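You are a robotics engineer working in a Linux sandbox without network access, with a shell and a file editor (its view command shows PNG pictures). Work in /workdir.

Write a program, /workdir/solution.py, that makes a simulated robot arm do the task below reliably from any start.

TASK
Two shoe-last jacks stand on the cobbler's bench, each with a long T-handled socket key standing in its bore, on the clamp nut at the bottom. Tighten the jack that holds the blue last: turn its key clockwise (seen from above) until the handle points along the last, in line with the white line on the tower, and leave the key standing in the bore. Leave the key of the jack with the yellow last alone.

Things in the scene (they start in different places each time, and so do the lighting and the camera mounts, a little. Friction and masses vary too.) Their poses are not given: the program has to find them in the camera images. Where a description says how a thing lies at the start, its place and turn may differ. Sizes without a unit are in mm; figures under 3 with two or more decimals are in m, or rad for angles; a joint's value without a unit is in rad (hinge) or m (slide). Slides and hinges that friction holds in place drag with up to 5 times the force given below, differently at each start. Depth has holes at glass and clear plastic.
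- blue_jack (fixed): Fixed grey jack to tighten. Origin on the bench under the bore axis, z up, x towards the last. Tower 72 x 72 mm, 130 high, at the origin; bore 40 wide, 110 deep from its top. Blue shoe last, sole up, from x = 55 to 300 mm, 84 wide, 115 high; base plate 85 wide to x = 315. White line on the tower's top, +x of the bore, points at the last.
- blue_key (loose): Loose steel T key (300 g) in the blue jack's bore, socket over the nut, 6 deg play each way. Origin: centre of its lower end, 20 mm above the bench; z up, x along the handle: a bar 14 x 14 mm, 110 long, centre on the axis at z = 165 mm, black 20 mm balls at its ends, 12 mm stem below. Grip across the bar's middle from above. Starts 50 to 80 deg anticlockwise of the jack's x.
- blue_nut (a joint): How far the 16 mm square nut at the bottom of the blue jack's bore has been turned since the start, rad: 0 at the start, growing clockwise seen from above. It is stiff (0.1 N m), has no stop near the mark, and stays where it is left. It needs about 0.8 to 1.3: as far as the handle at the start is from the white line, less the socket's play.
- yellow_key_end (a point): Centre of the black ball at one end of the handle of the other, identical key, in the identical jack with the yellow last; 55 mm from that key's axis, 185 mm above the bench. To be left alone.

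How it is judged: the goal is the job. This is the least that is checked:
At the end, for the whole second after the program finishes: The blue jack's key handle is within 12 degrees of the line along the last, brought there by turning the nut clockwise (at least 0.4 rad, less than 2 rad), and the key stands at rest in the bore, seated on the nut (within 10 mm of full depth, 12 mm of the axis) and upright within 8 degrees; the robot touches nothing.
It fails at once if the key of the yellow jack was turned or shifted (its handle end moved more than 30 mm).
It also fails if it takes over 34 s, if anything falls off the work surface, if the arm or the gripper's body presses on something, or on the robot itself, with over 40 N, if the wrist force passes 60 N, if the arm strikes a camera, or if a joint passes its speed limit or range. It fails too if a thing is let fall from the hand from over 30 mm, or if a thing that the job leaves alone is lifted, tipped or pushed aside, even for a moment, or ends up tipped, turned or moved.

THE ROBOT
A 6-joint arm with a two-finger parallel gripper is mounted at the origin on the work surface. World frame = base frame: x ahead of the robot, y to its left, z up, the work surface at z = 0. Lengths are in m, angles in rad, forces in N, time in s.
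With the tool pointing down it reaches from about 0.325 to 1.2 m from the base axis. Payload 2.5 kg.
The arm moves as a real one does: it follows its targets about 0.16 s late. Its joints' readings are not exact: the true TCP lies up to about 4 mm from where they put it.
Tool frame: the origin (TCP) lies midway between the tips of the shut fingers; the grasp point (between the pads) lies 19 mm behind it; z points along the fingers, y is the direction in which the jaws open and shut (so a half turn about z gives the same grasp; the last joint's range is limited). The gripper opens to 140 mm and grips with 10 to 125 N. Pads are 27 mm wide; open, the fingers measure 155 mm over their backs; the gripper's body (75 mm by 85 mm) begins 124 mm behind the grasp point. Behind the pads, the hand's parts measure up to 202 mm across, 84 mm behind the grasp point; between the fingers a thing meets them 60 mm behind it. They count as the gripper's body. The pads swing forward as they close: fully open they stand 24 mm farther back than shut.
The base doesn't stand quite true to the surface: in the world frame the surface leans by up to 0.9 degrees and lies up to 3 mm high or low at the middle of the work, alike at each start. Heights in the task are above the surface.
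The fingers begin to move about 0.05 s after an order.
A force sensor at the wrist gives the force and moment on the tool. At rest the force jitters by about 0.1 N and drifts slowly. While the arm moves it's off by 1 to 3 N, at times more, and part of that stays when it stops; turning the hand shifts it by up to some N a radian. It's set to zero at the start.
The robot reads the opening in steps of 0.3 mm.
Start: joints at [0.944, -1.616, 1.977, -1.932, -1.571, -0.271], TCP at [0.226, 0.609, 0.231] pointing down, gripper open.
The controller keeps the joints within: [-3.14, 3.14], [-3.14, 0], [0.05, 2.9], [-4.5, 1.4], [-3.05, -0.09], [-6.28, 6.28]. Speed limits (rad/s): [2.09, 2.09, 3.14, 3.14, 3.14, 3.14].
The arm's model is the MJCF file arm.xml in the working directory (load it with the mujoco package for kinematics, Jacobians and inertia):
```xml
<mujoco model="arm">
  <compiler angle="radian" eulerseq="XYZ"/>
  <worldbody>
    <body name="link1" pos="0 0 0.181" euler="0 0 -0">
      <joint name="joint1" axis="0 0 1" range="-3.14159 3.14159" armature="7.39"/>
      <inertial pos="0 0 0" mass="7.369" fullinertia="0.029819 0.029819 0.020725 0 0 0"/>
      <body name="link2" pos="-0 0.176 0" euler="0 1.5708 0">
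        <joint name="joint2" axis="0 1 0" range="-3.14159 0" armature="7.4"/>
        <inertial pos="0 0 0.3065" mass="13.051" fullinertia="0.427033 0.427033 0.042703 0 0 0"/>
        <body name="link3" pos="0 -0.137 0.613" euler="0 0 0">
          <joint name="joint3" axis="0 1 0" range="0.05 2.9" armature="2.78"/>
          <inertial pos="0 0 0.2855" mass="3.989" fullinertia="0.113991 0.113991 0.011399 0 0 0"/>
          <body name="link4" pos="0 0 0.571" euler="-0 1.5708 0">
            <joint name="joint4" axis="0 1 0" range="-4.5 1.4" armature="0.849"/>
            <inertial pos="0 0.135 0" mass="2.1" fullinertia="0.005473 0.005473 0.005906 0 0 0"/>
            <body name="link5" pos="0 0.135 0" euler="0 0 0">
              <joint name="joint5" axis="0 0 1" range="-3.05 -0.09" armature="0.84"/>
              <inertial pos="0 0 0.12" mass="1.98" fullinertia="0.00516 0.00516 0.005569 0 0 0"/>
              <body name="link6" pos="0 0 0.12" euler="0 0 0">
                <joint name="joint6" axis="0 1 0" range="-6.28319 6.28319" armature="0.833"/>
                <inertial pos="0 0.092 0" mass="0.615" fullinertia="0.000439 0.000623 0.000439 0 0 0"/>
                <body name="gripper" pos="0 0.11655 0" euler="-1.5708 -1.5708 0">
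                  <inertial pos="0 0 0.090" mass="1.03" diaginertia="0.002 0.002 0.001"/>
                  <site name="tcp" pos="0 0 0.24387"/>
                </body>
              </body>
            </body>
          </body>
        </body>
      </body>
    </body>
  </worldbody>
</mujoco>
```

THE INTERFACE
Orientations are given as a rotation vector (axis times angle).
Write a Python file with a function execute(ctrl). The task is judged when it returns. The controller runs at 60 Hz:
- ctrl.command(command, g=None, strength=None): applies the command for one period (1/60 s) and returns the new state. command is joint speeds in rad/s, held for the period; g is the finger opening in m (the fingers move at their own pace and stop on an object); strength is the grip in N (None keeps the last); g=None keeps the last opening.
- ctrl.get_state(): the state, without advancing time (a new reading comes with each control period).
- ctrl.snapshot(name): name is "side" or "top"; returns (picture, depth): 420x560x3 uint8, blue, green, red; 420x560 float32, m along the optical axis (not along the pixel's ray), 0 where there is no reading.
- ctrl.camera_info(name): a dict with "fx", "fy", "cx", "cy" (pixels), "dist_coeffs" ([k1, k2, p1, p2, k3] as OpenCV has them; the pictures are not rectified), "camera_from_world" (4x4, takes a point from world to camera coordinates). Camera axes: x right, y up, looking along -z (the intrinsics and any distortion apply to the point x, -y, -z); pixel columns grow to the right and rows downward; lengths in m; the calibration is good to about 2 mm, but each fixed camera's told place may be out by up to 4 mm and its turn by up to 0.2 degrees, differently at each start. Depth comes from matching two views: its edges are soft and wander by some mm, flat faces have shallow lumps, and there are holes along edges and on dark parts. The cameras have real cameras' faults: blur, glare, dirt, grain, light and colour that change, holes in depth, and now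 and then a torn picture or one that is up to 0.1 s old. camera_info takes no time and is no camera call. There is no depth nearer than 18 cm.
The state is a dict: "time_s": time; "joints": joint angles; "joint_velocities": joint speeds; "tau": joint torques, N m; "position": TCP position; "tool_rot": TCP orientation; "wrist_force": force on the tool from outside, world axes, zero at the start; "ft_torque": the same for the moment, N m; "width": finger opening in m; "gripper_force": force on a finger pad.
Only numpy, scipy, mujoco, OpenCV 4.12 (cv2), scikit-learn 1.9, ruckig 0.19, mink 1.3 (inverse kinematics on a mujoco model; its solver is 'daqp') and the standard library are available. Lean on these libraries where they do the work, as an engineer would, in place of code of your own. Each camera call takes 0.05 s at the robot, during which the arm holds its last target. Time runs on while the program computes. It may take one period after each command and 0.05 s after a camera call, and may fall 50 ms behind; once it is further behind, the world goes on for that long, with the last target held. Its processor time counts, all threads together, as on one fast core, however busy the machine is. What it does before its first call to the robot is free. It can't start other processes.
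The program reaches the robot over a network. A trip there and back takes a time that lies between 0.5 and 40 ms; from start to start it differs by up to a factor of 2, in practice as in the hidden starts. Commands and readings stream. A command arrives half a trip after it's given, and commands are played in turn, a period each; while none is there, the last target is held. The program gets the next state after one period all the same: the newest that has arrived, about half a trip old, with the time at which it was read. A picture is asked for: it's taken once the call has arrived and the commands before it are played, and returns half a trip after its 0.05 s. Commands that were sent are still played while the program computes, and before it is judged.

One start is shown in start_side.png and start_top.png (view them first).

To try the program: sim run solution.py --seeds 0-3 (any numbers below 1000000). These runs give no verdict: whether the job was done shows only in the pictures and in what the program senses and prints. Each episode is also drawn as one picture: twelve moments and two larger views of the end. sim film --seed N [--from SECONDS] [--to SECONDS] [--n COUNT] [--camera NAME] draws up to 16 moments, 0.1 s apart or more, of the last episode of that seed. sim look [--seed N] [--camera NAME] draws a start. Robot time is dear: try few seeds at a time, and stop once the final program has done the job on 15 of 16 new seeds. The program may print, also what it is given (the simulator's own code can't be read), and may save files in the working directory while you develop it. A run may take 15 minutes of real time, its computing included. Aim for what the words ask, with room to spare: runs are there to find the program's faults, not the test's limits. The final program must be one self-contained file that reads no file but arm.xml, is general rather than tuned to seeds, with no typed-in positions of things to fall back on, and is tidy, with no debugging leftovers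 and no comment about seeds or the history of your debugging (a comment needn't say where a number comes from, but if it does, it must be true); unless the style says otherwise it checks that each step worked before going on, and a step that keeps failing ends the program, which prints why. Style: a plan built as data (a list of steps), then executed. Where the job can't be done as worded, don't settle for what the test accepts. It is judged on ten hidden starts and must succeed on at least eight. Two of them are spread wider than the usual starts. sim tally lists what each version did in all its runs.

View /workdir/start_side.png

View /workdir/start_top.png

```bash
cd /workdir; ls -la; sim --help; sim run --help; sim look --help; sim film --help; nproc
```

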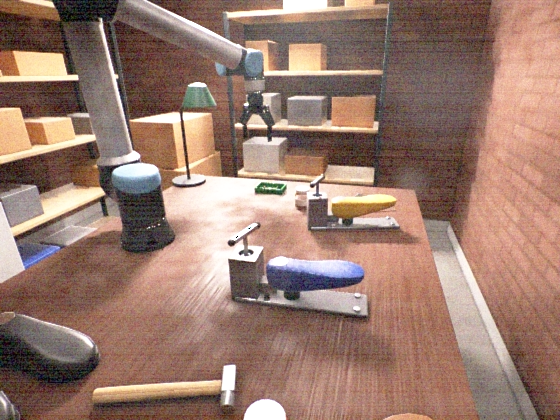

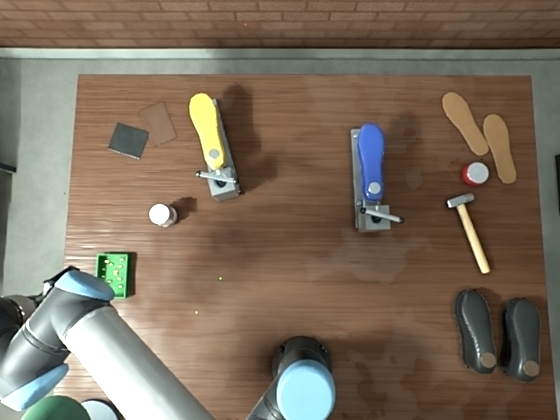

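```text
total 768
drwxr-xr-x  3 agent agent   4096 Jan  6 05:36 .
drwxr-xr-x 23 root  root    4096 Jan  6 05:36 ..
-rw-r--r--  1 agent agent   1916 Jan  1  1970 arm.xml
drwxr-xr-x  2 agent agent   4096 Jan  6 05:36 pics
-rw-r--r--  1 agent agent 475005 Jan  1  1970 start_side.png
-rw-r--r--  1 agent agent 292670 Jan  1  1970 start_top.png
usage: sim [-h] {run,look,film,tally} ...

positional arguments:
  {run,look,film,tally}

options:
  -h, --help            show this help message and exit
usage: sim run [-h] [--seeds SEEDS] [--film] program

positional arguments:
  program

options:
  -h, --help     show this help message and exit
  --seeds SEEDS
  --film
usage: sim look [-h] [--seed SEED] [--camera CAMERA]

options:
  -h, --help       show this help message and exit
  --seed SEED
  --camera CAMERA
usage: sim film [-h] [--seed SEED] [--from START] [--to STOP] [--n N]
                [--camera CAMERA]

options:
  -h, --help       show this help message and exit
  --seed SEED
  --from START
  --to STOP
  --n N
  --camera CAMERA
4
```

```bash
cd /workdir; mkdir -p data; cat > probe.py <<'E'
import numpy as np, pickle, time, os
def execute(ctrl):
    d={'st':ctrl.get_state()}
    for n in ('top','side'):
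        d[n]=[ctrl.snapshot(n) for _ in range(6)]
        d[n+'_info']=ctrl.camera_info(n)
    k=len(os.listdir('data'))
    pickle.dump(d,open(f'data/p{k}.pkl','wb'))
    print(k, ctrl.get_state()); 
    if k==0: print(d['top_info'],d['side_info'])
E
sim run probe.py --seeds 0-5; ls data pics
```

```text
seed 0: ran (1.96 s)
  peaks (forces smoothed over 0.04 s; joint_speed as a share of its limit): {'wrist_N': 0.03, 'joint_speed': 0.0}
  printed:
    2 {'time_s': 0.6583, 'joints': array([ 0.94400031, -1.61629941,  1.97740123, -1.93190075, -1.57080037,
           -0.2709994 ]), 'joint_velocities': array([-6.31124859e-04, -1.17369203e-03, -7.19764943e-04, -1.42678201e-03,
            2.61099022e-05,  1.38594479e-03]), 'tau': array([-2.30051719e-01, -3.91013012e+01, -4.49130650e+01, -4.29079715e+00,
           -4.63588099e-03, -4.21020347e-03]), 'position': array([0.2264302 , 0.60930034, 0.23121253]), 'tool_rot': array([2.57948926e+00, 1.79327103e+00, 5.95719161e-06]), 'wrist_force': array([-0.07684468,  0.01129362, -0.02035911]), 'ft_torque': array([-0.00166339, -0.00076913, -0.00088823]), 'gripper_force': 0.0, 'width': 0.13987999999999998}
seed 1: ran (1.96 s)
  peaks (forces smoothed over 0.04 s; joint_speed as a share of its limit): {'wrist_N': 0.03, 'joint_speed': 0.0}
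  printed:
    1 {'time_s': 0.6583, 'joints': array([ 0.94399996, -1.61629967,  1.97740066, -1.93190059, -1.57080067,
           -0.27100111]), 'joint_velocities': array([ 0.00068402,  0.00139126, -0.00083398,  0.00073741,  0.00023205,
           -0.00136581]), 'tau': array([-2.33185218e-01, -3.91078735e+01, -4.49133115e+01, -4.28773583e+00,
           -2.65380721e-03, -8.45379226e-04]), 'position': array([0.22643064, 0.60930041, 0.23121305]), 'tool_rot': array([2.57948800e+00, 1.79327274e+00, 7.10518300e-06]), 'wrist_force': array([ 0.06588714, -0.01106154, -0.08090377]), 'ft_torque': array([ 0.00709229,  0.00837987, -0.00207009]), 'gripper_force': 0.0, 'width': 0.13987999999999998}
seed 2: ran (1.94 s)
  peaks (forces smoothed over 0.04 s; joint_speed as a share of its limit): {'wrist_N': 0.03, 'joint_speed': 0.0}
  printed:
    3 {'time_s': 0.6417, 'joints': array([ 0.94399987, -1.61630039,  1.97740003, -1.93190126, -1.57080025,
           -0.27100052]), 'joint_velocities': array([-0.00036115, -0.00270682,  0.00109756, -0.0008859 , -0.00050089,
            0.00176328]), 'tau': array([-2.33801115e-01, -3.91071398e+01, -4.49138042e+01, -4.28928989e+00,
           -5.91152790e-04, -7.20023585e-04]), 'position': array([0.2264309 , 0.60930093, 0.23121399]), 'tool_rot': array([2.57948948e+00, 1.79327248e+00, 9.88498003e-06]), 'wrist_force': array([ 0.01954212, -0.02225572,  0.03130266]), 'ft_torque': array([-1.54686173e-03, -5.24485318e-03,  3.85998754e-05]), 'gripper_force': 0.0, 'width': 0.13987999999999998}
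seed 3: ran (1.96 s)
  peaks (forces smoothed over 0.04 s; joint_speed as a share of its limit): {'wrist_N': 0.03, 'joint_speed': 0.0}
  printed:
    0 {'time_s': 0.6583, 'joints': array([ 0.94400007, -1.61630081,  1.97739901, -1.93190052, -1.57079873,
           -0.2709988 ]), 'joint_velocities': array([ 1.96820216e-03,  1.52265139e-04, -1.50448106e-03,  9.20694157e-05,
            2.43497156e-03,  2.67144887e-03]), 'tau': array([-2.36627944e-01, -3.91082265e+01, -4.49107494e+01, -4.28552698e+00,
            5.28174405e-03, -2.43276447e-04]), 'position': array([0.22643051, 0.60930152, 0.23121483]), 'tool_rot': array([2.57949221e+00, 1.79327146e+00, 1.01274907e-05]), 'wrist_force': array([ 0.02192749,  0.02534771, -0.00804441]), 'ft_torque': array([ 0.00513142,  0.00598195, -0.00055072]), 'gripper_force': 0.0, 'width': 0.13987999999999998}
    {'fx': 381.5233333333333, 'fy': 381.5233333333333, 'cx': 279.5, 'cy': 209.5, 'dist_coeffs': array([-0.05,  0.06,  0.  ,  0.  ,  0.  ]), 'camera_from_world': array([[ 1.48253782e-02, -9.99887764e-01,  2.16023213e-03,
             5.36690874e-02],
           [ 9.97117788e-01,  1.49450093e-02,  7.43825498e-02,
            -4.76332860e-01],
           [-7.44064861e-02,  1.05125645e-03,  9.97227441e-01,
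            -1.26183243e+00],
           [ 0.00000000e+00,  0.00000000e+00,  0.00000000e+00,
             1.00000000e+00]])} {'fx': 341.50375, 'fy': 341.02250000000004, 'cx': 284.65375, 'cy': 210.17375, 'dist_coeffs': array([-0.05142,  0.05872, -0.00047,  0.00085, -0.01933]), 'camera_from_world': array([[ 0.95803653,  0.28659517,  0.00540433, -0.48575492],
           [-0.11757572,  0.3757003 ,  0.91925254, -0.08677895],
           [ 0.26142293, -0.88131294,  0.39363125, -1.26636382],
           [ 0.        ,  0.        ,  0.        ,  1.        ]])}
seed 4: ran (1.95 s)
  peaks (forces smoothed over 0.04 s; joint_speed as a share of its limit): {'wrist_N': 0.03, 'joint_speed': 0.0}
  printed:
    4 {'time_s': 0.65, 'joints': array([ 0.94400014, -1.61630143,  1.97740003, -1.931901  , -1.57079972,
           -0.2710014 ]), 'joint_velocities': array([ 0.00043183,  0.00047727,  0.00223483, -0.00127664, -0.00133652,
           -0.00096037]), 'tau': array([-2.29816390e-01, -3.91059653e+01, -4.49113905e+01, -4.28514853e+00,
           -7.46561404e-03, -3.28423745e-04]), 'position': array([0.2264305 , 0.60930098, 0.23121461]), 'tool_rot': array([2.57948907e+00, 1.79327438e+00, 1.07637226e-05]), 'wrist_force': array([-0.03029499,  0.04639359,  0.04967172]), 'ft_torque': array([0.00430691, 0.00623936, 0.00178574]), 'gripper_force': 0.0, 'width': 0.13987999999999998}
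seed 5: ran (1.95 s)
  peaks (forces smoothed over 0.04 s; joint_speed as a share of its limit): {'wrist_N': 0.03, 'joint_speed': 0.0}
  printed:
    5 {'time_s': 0.65, 'joints': array([ 0.94399872, -1.61629982,  1.97740005, -1.93190155, -1.5708002 ,
           -0.27100171]), 'joint_velocities': array([ 0.00036584, -0.00042027, -0.00052244, -0.00266157,  0.00178703,
            0.00118803]), 'tau': array([-2.31584558e-01, -3.91017213e+01, -4.49078565e+01, -4.29360440e+00,
           -5.86806320e-03, -2.11708495e-03]), 'position': array([0.22643166, 0.60930078, 0.23121365]), 'tool_rot': array([2.57948940e+00, 1.79327249e+00, 9.41408221e-06]), 'wrist_force': array([0.00634782, 0.08639205, 0.06988842]), 'ft_torque': array([-0.00483328,  0.00524294,  0.00265644]), 'gripper_force': 0.0, 'width': 0.13987999999999998}
6 run
data:
p0.pkl
p1.pkl
p2.pkl
p3.pkl
p4.pkl
p5.pkl

pics:
```

```bash
cd /workdir; cat > v1.py <<'E'
import numpy as np, pickle, cv2
rows=[]
for k in range(6):
    d=pickle.load(open(f'data/p{k}.pkl','rb'))
    rows.append(np.hstack([d['top'][0][0],d['side'][0][0]]))
    for n in('top','side'):
        print(np.linalg.inv(d[n+'_info']['camera_from_world'])[:3,3].round(3),end=' ')
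    print()
cv2.imwrite('a.png',np.vstack([np.hstack(rows[i:i+2]) for i in (0,2,4)]))
def cloud(dep,info):
    v,u=np.mgrid[:420,:560]
    K=np.array([[info['fx'],0,info['cx']],[0,info['fy'],info['cy']],[0,0,1]])
    n=cv2.undistortPoints(np.c_[u.ravel(),v.ravel()].astype(float)[:,None],K,info['dist_coeffs']).reshape(420,560,2)
    P=np.dstack([n[...,0]*dep,-n[...,1]*dep,-dep]);T=np.linalg.inv(info['camera_from_world'])
    return P@T[:3,:3].T+T[:3,3]
d=pickle.load(open('data/p2.pkl','rb'))
o=[]
for n,(x,y) in (('top',(310,120)),('side',(200,200))):
    im,dep=d[n][0]
    def col(dep):
        P=cloud(dep,d[n+'_info']);c=cv2.applyColorMap(np.clip((P[...,2]+.02)/.22*255,0,255).astype(np.uint8),cv2.COLORMAP_TURBO);c[dep==0]=0;return c
    D=np.array([s[1] for s in d[n]]);D[D==0]=np.nan
    o.append(np.hstack([cv2.resize(a[y:y+130,x:x+130],None,fx=4,fy=4,interpolation=cv2.INTER_NEAREST) for a in (im,np.median([s[0] for s in d[n]],0).astype(np.uint8),col(dep),col(np.nan_to_num(np.nanmedian(D,0))))]))
cv2.imwrite('b.png',np.vstack(o))
E
python3 v1.py
```

View /workdir/a.png

View /workdir/b.png

```text
[0.38  0.062 1.294] [ 0.786 -0.944  0.581] 
[0.355 0.093 1.261] [ 0.785 -0.955  0.585] 
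[0.353 0.073 1.278] [ 0.769 -0.953  0.589] 
[0.351 0.065 1.26 ] [ 0.77  -0.945  0.592] 
[0.371 0.065 1.286] [ 0.762 -0.943  0.583] 
[0.358 0.073 1.293] [ 0.776 -0.955  0.602] 
/workdir/v1.py:23: RuntimeWarning: All-NaN slice encountered
  o.append(np.hstack([cv2.resize(a[y:y+130,x:x+130],None,fx=4,fy=4,interpolation=cv2.INTER_NEAREST) for a in (im,np.median([s[0] for s in d[n]],0).astype(np.uint8),col(dep),col(np.nan_to_num(np.nanmedian(D,0))))]))
```

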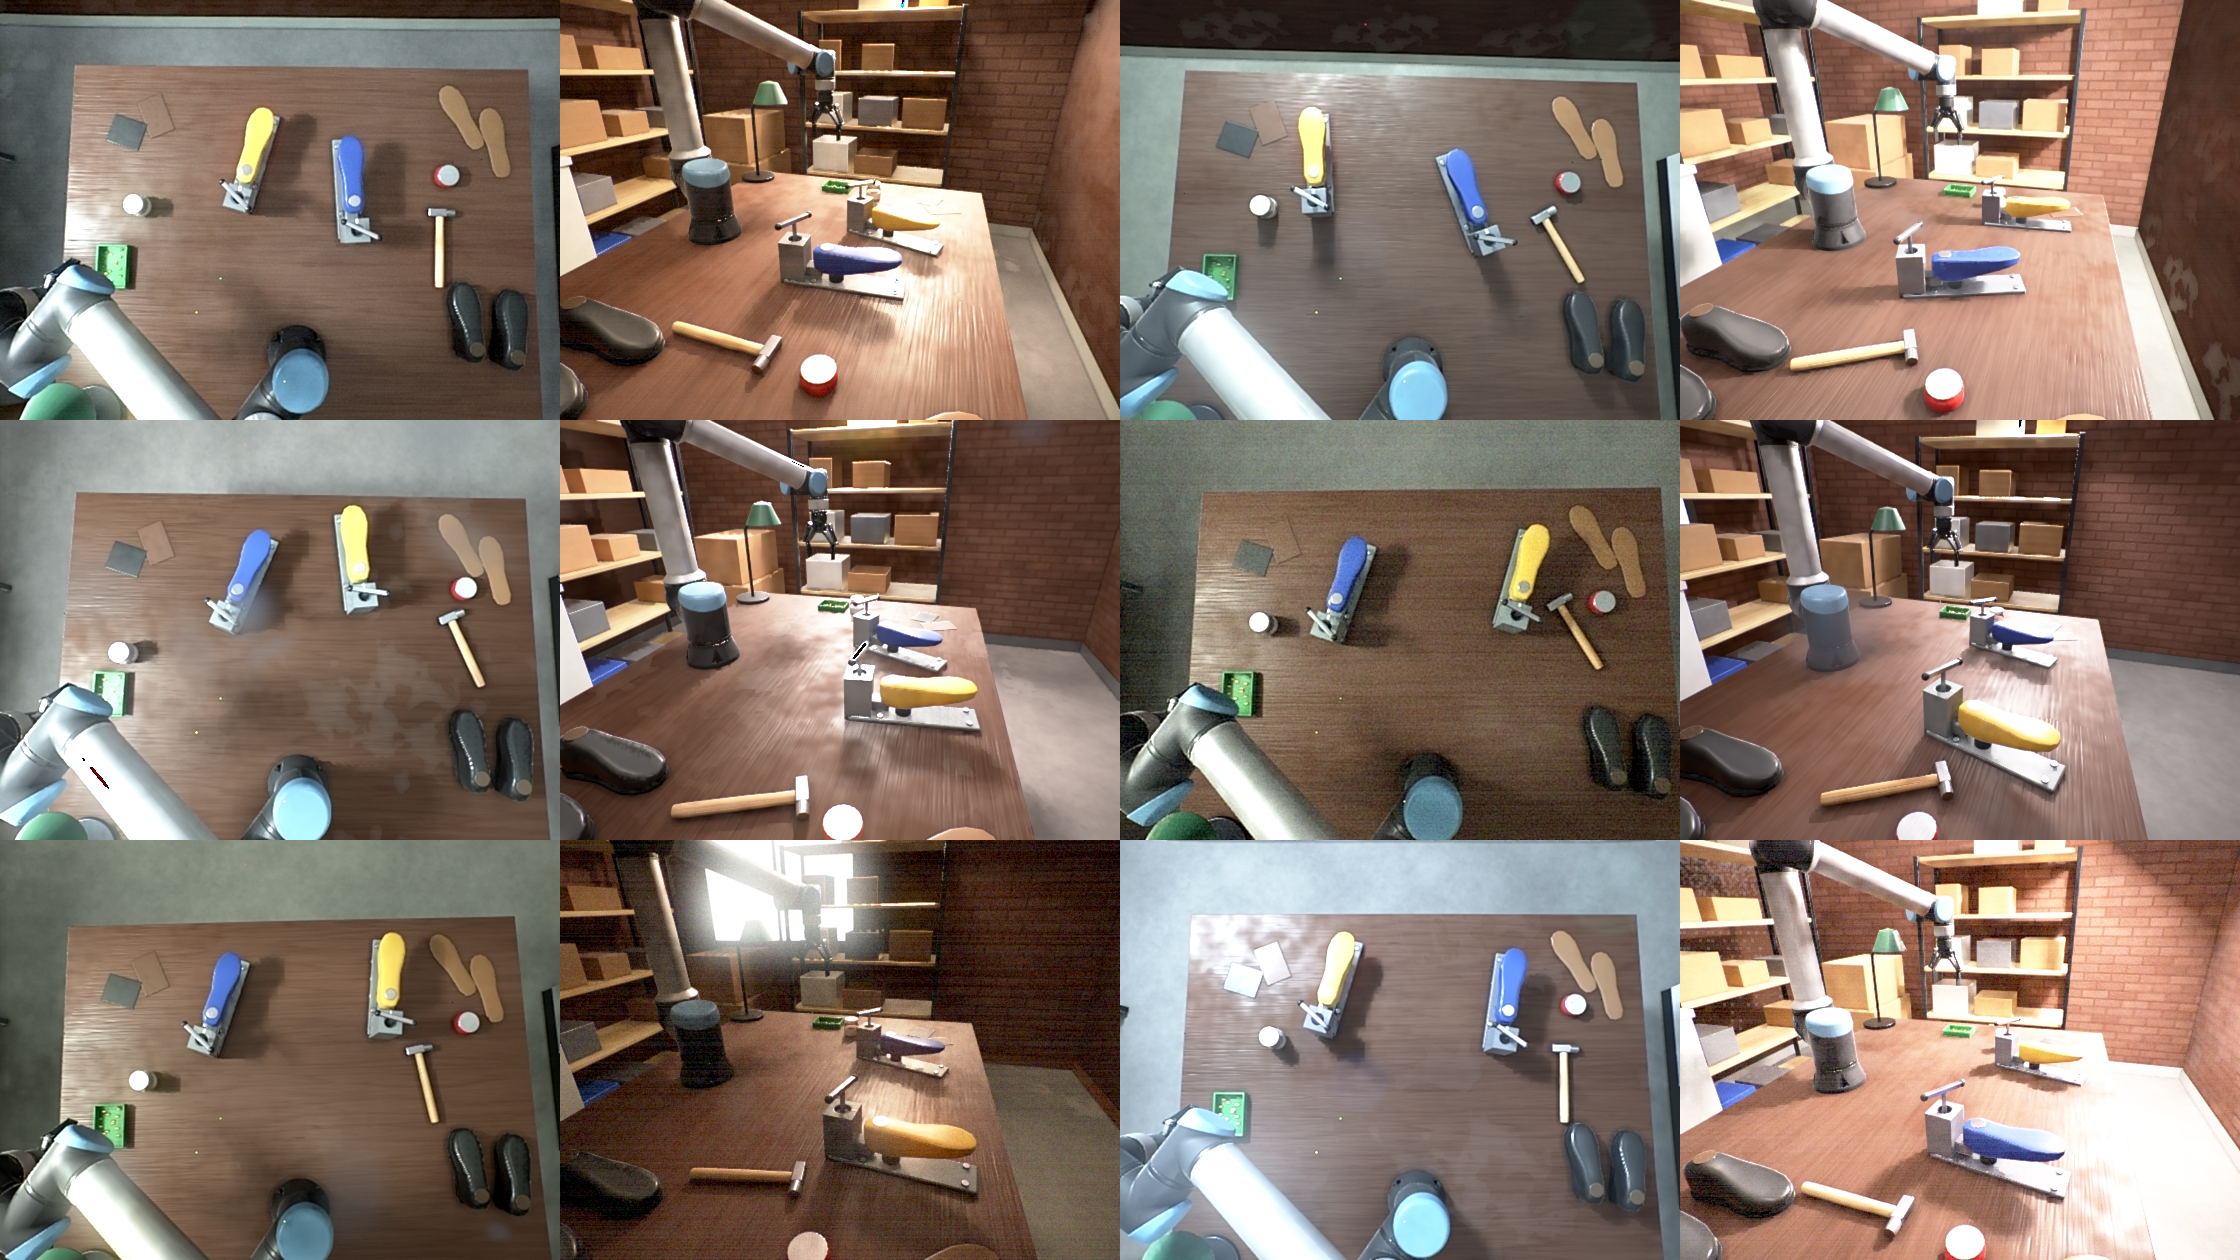

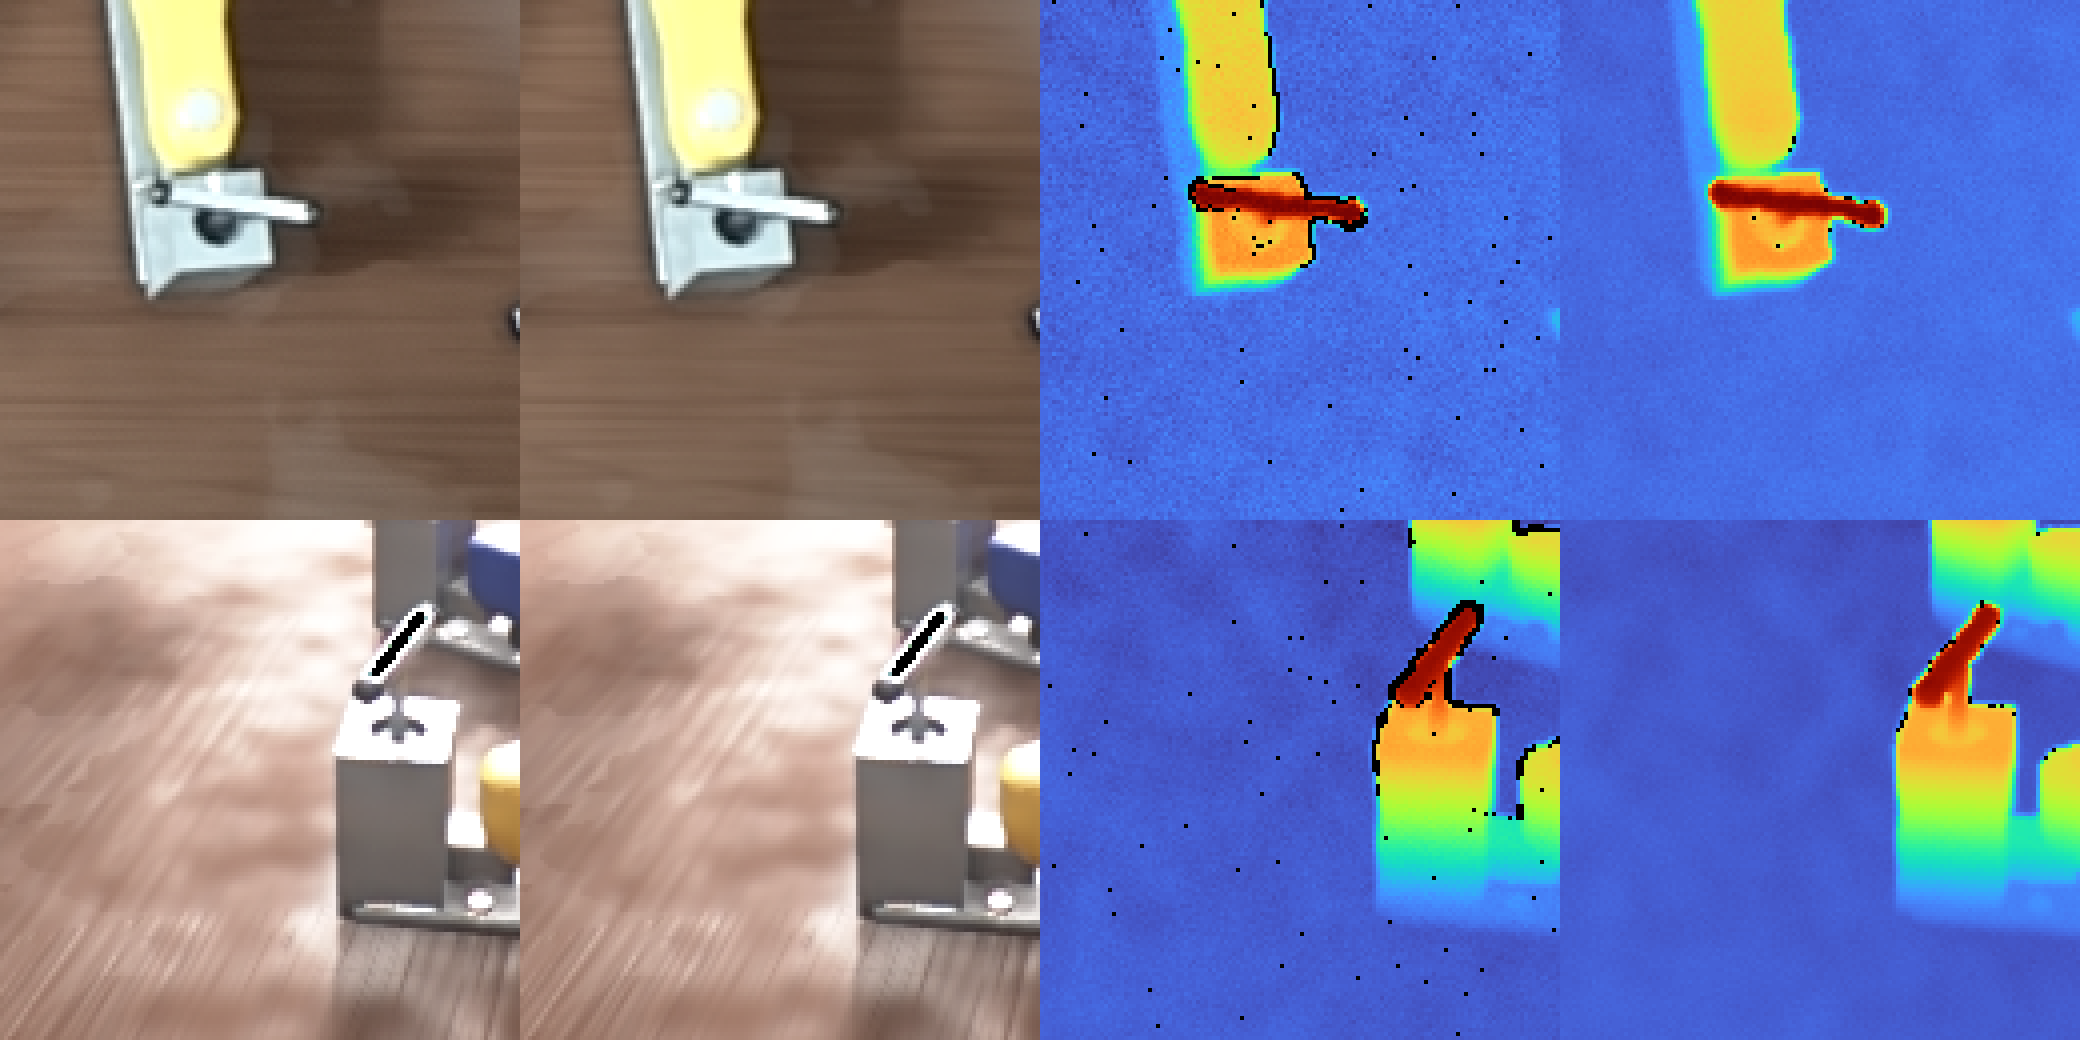

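```bash
cd /workdir; cat > v2.py <<'E'
import numpy as np, pickle, cv2, warnings, time
from sklearn.cluster import DBSCAN
warnings.simplefilter('ignore')
def cloud(dep,info):
    v,u=np.mgrid[:420,:560]
    K=np.array([[info['fx'],0,info['cx']],[0,info['fy'],info['cy']],[0,0,1]])
    n=cv2.undistortPoints(np.c_[u.ravel(),v.ravel()].astype(float)[:,None],K,info['dist_coeffs']).reshape(420,560,2)
    P=np.dstack([n[...,0]*dep,-n[...,1]*dep,-dep]);T=np.linalg.inv(info['camera_from_world'])
    return P@T[:3,:3].T+T[:3,3]
def proj(P,info):
    T=info['camera_from_world'];p=(P@T[:3,:3].T+T[:3,3])*[1,-1,-1]
    K=np.array([[info['fx'],0,info['cx']],[0,info['fy'],info['cy']],[0,0,1]])
    return cv2.projectPoints(p.reshape(-1,3),np.zeros(3),np.zeros(3),K,info['dist_coeffs'])[0].reshape(P.shape[:-1]+(2,)).astype(np.float32)
out=[]
for k in range(6):
  d=pickle.load(open(f'data/p{k}.pkl','rb'))
  for n in('top','side'):
    D=np.array([s[1] for s in d[n]]);D[D==0]=np.nan
    im=np.median([s[0] for s in d[n]],0).astype(np.uint8)
    P=cloud(np.nanmedian(D,0),d[n+'_info']).reshape(-1,3);C=im.reshape(-1,3)
    m=(abs(P[:,2])<.03)&(P[:,0]>.2)&(P[:,0]<.95)&(abs(P[:,1])<.6)
    A=np.c_[P[:,:2],np.ones(len(P))]
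    for t in(.01,.005,.004):
        c=np.linalg.lstsq(A[m],P[m,2],rcond=None)[0];m&=abs(P[:,2]-A@c)<t
    h=P[:,2]-A@c
    print(k,n,'plane',c.round(4))
    ok=(h>.09)&(h<.22)&(P[:,0]>.25)&(P[:,0]<1.1)&(abs(P[:,1])<.65)
    Q=np.c_[P[:,:2],h][ok];CC=C[ok]
    hi=Q[Q[:,2]>.172];lab=DBSCAN(.012,min_samples=4).fit_predict(hi)
    for l in range(lab.max()+1):
        H=hi[lab==l]
        if len(H)<30: continue
        mu=H[:,:2].mean(0);V=np.linalg.svd(H[:,:2]-mu,full_matrices=False)[2];L=(H[:,:2]-mu)@V.T
        lo,up=np.percentile(L,[1,99],axis=0);cen=mu+(lo+up)/2@V
        r=np.linalg.norm(Q[:,:2]-cen,axis=1)
        s=f'   n{len(H)} cen{(cen*1e3).round(1)} ext{((up-lo)*1e3).round()} top{np.percentile(H[:,2],75)*1e3:.1f} ang{np.degrees(np.arctan(V[0,1]/V[0,0])):.1f}'
        if n=='top':
            lb=DBSCAN(.012,min_samples=4).fit_predict(Q[:,:2]); me=lb==lb[r.argmin()]
            la=me&(r>.07)&(Q[:,2]<.125)
            if la.sum()<50: print(s);continue
            dd=Q[la,:2].mean(0)-cen;a=np.arctan2(dd[1],dd[0]);W=np.linalg.svd(Q[la,:2]-Q[la,:2].mean(0),full_matrices=False)[2]
            R=np.array([[np.cos(a),np.sin(a)],[-np.sin(a),np.cos(a)]])
            J=(Q[:,:2]-cen)@R.T;tw=(abs(J)<.05).all(1)&(abs(Q[:,2]-.13)<.008)
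            lo,up=np.percentile(J[tw],[2,98],axis=0)
            s+=f' dir{np.degrees(a):.1f} pca{np.degrees(np.arctan(W[0,1]/W[0,0])):.1f} tower{((lo+up)*500).round(1)} {((up-lo)*1e3).round()} h{np.median(Q[tw,2])*1e3:.1f} col{np.median(CC[la],0)} n{la.sum()}'
            X,Y=np.meshgrid(np.arange(-.08,.33,.001),np.arange(.07,-.07,-.001));xy=np.dstack([X,Y])@R+cen
            t=[]
            for z in(.13,.012):
                G=np.dstack([xy,xy@c[:2]+c[2]+z]);uv=proj(G,d['top_info']);w=cv2.remap(im,uv[...,0],uv[...,1],cv2.INTER_CUBIC)
                if z>.1: w[70,::6]=(0,0,255);w[::6,80]=(0,0,255)
                else: w[70-42,::6]=(0,0,255);w[70+42,::6]=(0,0,255)
                t.append(w)
            out.append(np.hstack(t))
        print(s)
cv2.imwrite('a.png',cv2.resize(np.hstack([np.vstack(out[:6]),np.vstack(out[6:12])]),None,fx=1.25,fy=1.25))
E
python3 v2.py
```

View /workdir/a.png

```text
0 top plane [-0.0045 -0.0114  0.0088]
   n172 cen[504.6 192.8] ext[118.  14.] top191.3 ang44.9
   n166 cen[ 408.3 -174.1] ext[112.  13.] top191.7 ang66.5
0 side plane [-0.0036 -0.0105  0.0003]
   n83 cen[503.3 198.5] ext[116.  20.] top187.5 ang46.0
   n179 cen[ 405.2 -165.8] ext[125.  28.] top190.0 ang66.8
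1 top plane [-0.0031 -0.005   0.0008]
   n189 cen[513.8 313. ] ext[120.  14.] top192.3 ang62.0
   n187 cen[ 405.  -215.5] ext[121.  14.] top191.7 ang81.6
1 side plane [-0.0051 -0.0076  0.006 ]
   n42 cen[514.8 305.4] ext[119.  20.] top186.5 ang63.8
   n176 cen[ 402.3 -215.9] ext[139.  24.] top190.4 ang84.6
2 top plane [-0.0052 -0.0089  0.0092]
   n185 cen[ 597.7 -191.9] ext[119.  16.] top191.5 ang83.9
   n159 cen[530.1 232.8] ext[119.  13.] top191.2 ang51.9
2 side plane [-0.0064 -0.0072  0.0043]
   n70 cen[524.6 234.6] ext[128.  28.] top186.5 ang59.4
   n162 cen[ 595.9 -194.6] ext[123.  17.] top191.2 ang83.2
3 top plane [-0.0034 -0.0074  0.0051]
   n211 cen[ 526.6 -258.8] ext[119.  16.] top191.9 ang61.1 dir-16.5 pca-17.9 tower[-3.4  0.4] [67. 69.] h129.2 col[100. 218. 245.] n1502
   n174 cen[488.3 315.3] ext[120.  14.] top192.3 ang45.3
3 side plane [-0.0007 -0.0075  0.0027]
   n52 cen[491.1 325.1] ext[121.  25.] top186.7 ang46.1
   n263 cen[ 520.3 -250.4] ext[130.  32.] top191.1 ang62.4
4 top plane [-0.004  -0.0071  0.0027]
   n190 cen[ 584. -291.] ext[125.  16.] top191.7 ang73.0
   n175 cen[541.7 294. ] ext[117.  13.] top190.6 ang43.8
4 side plane [-0.0047 -0.0075  0.0031]
   n62 cen[536.5 297.7] ext[116.  33.] top188.3 ang50.8
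   n252 cen[ 580.9 -286.8] ext[129.  24.] top191.5 ang73.6
5 top plane [-0.0034 -0.0085  0.0037]
   n166 cen[578.7 309.9] ext[123.  14.] top191.0 ang47.2
   n192 cen[ 517.2 -271.9] ext[119.  17.] top191.2 ang54.8 dir-8.7 pca-10.8 tower[-2.4  3. ] [66. 67.] h129.6 col[255. 153. 106.] n1388
5 side plane [-0.0018 -0.0073  0.0049]
   n44 cen[563.6 304.6] ext[86. 23.] top187.8 ang48.5
   n240 cen[ 510.1 -267.8] ext[122.  30.] top190.2 ang55.4
Traceback (most recent call last):
  File "/workdir/v2.py", line 55, in <module>
    cv2.imwrite('a.png',cv2.resize(np.hstack([np.vstack(out[:6]),np.vstack(out[6:12])]),None,fx=1.25,fy=1.25))
                                                                 ~~~~~~~~~^^^^^^^^^^^
ValueError: need at least one array to concatenate
```

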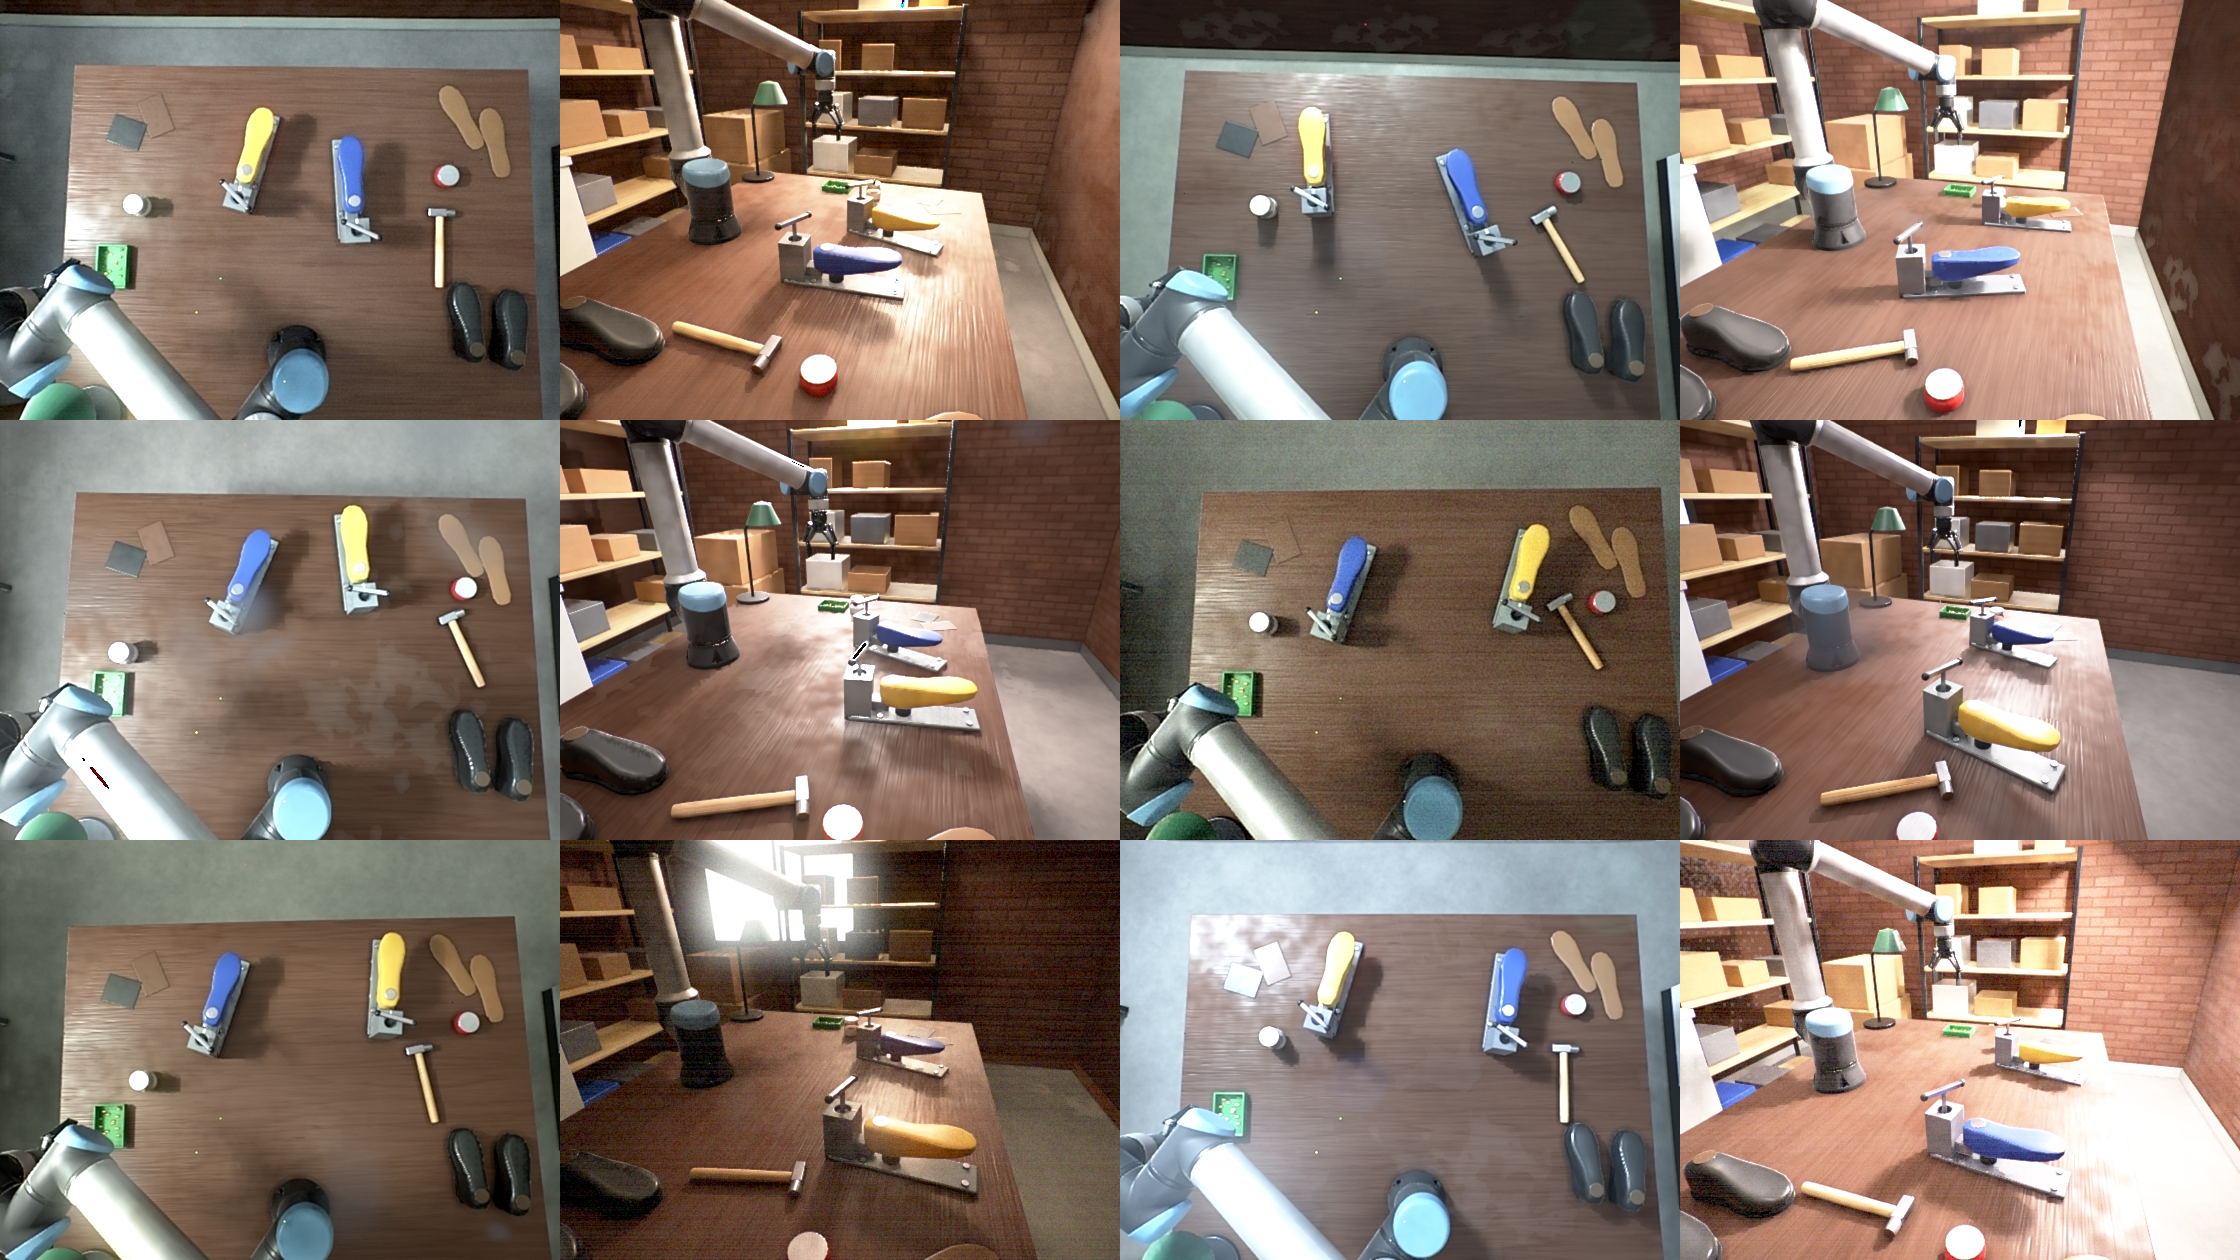

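```bash
cd /workdir; sed -i 's/lb=DBSCAN(.012,min_samples=4).fit_predict(Q\[:,:2\]); me=lb==lb\[r.argmin()\]/lb=DBSCAN(.03,min_samples=4).fit_predict(Q[:,:2]); me=lb==lb[r.argmin()]/' v2.py; python3 v2.py | grep dir
```

View /workdir/a.png

```text
   n172 cen[504.6 192.8] ext[118.  14.] top191.3 ang44.9 dir-16.7 pca-15.2 tower[-1.3 -2.2] [67. 66.] h129.6 col[146. 255. 255.] n1430
   n166 cen[ 408.3 -174.1] ext[112.  13.] top191.7 ang66.5 dir4.1 pca3.8 tower[-0.2 -0.6] [63. 65.] h129.9 col[230. 128.  87.] n1500
   n189 cen[513.8 313. ] ext[120.  14.] top192.3 ang62.0 dir4.1 pca5.2 tower[-1.2 -3.4] [67. 63.] h129.2 col[173. 255. 255.] n1490
   n187 cen[ 405.  -215.5] ext[121.  14.] top191.7 ang81.6 dir21.7 pca20.6 tower[-0.4  1.4] [66. 67.] h130.0 col[240. 136.  94.] n1550
   n185 cen[ 597.7 -191.9] ext[119.  16.] top191.5 ang83.9 dir6.6 pca5.3 tower[-2.6 -0.1] [68. 71.] h129.2 col[160. 255. 255.] n1417
   n159 cen[530.1 232.8] ext[119.  13.] top191.2 ang51.9 dir-23.4 pca-22.2 tower[-2.7 -3.3] [68. 66.] h129.6 col[254. 154. 107.] n1422
   n211 cen[ 526.6 -258.8] ext[119.  16.] top191.9 ang61.1 dir-16.6 pca-17.4 tower[-3.5  0.4] [67. 69.] h129.2 col[100. 218. 245.] n1505
   n174 cen[488.3 315.3] ext[120.  14.] top192.3 ang45.3 dir-20.0 pca-18.1 tower[ 1.5 -2.5] [65. 65.] h128.7 col[207. 119.  85.] n1514
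   n190 cen[ 584. -291.] ext[125.  16.] top191.7 ang73.0 dir-4.8 pca-7.1 tower[-2.2  4.3] [68. 68.] h129.8 col[108. 224. 248.] n1382
   n175 cen[541.7 294. ] ext[117.  13.] top190.6 ang43.8 dir-20.4 pca-18.8 tower[-0.5 -2.4] [66. 67.] h128.6 col[207. 118.  82.] n1447
   n166 cen[578.7 309.9] ext[123.  14.] top191.0 ang47.2 dir-17.6 pca-15.2 tower[-1.3 -1.3] [67. 67.] h129.6 col[226. 255. 255.] n1400
   n192 cen[ 517.2 -271.9] ext[119.  17.] top191.2 ang54.8 dir-8.8 pca-10.4 tower[-2.4  3. ] [66. 67.] h129.6 col[255. 153. 106.] n1390
```

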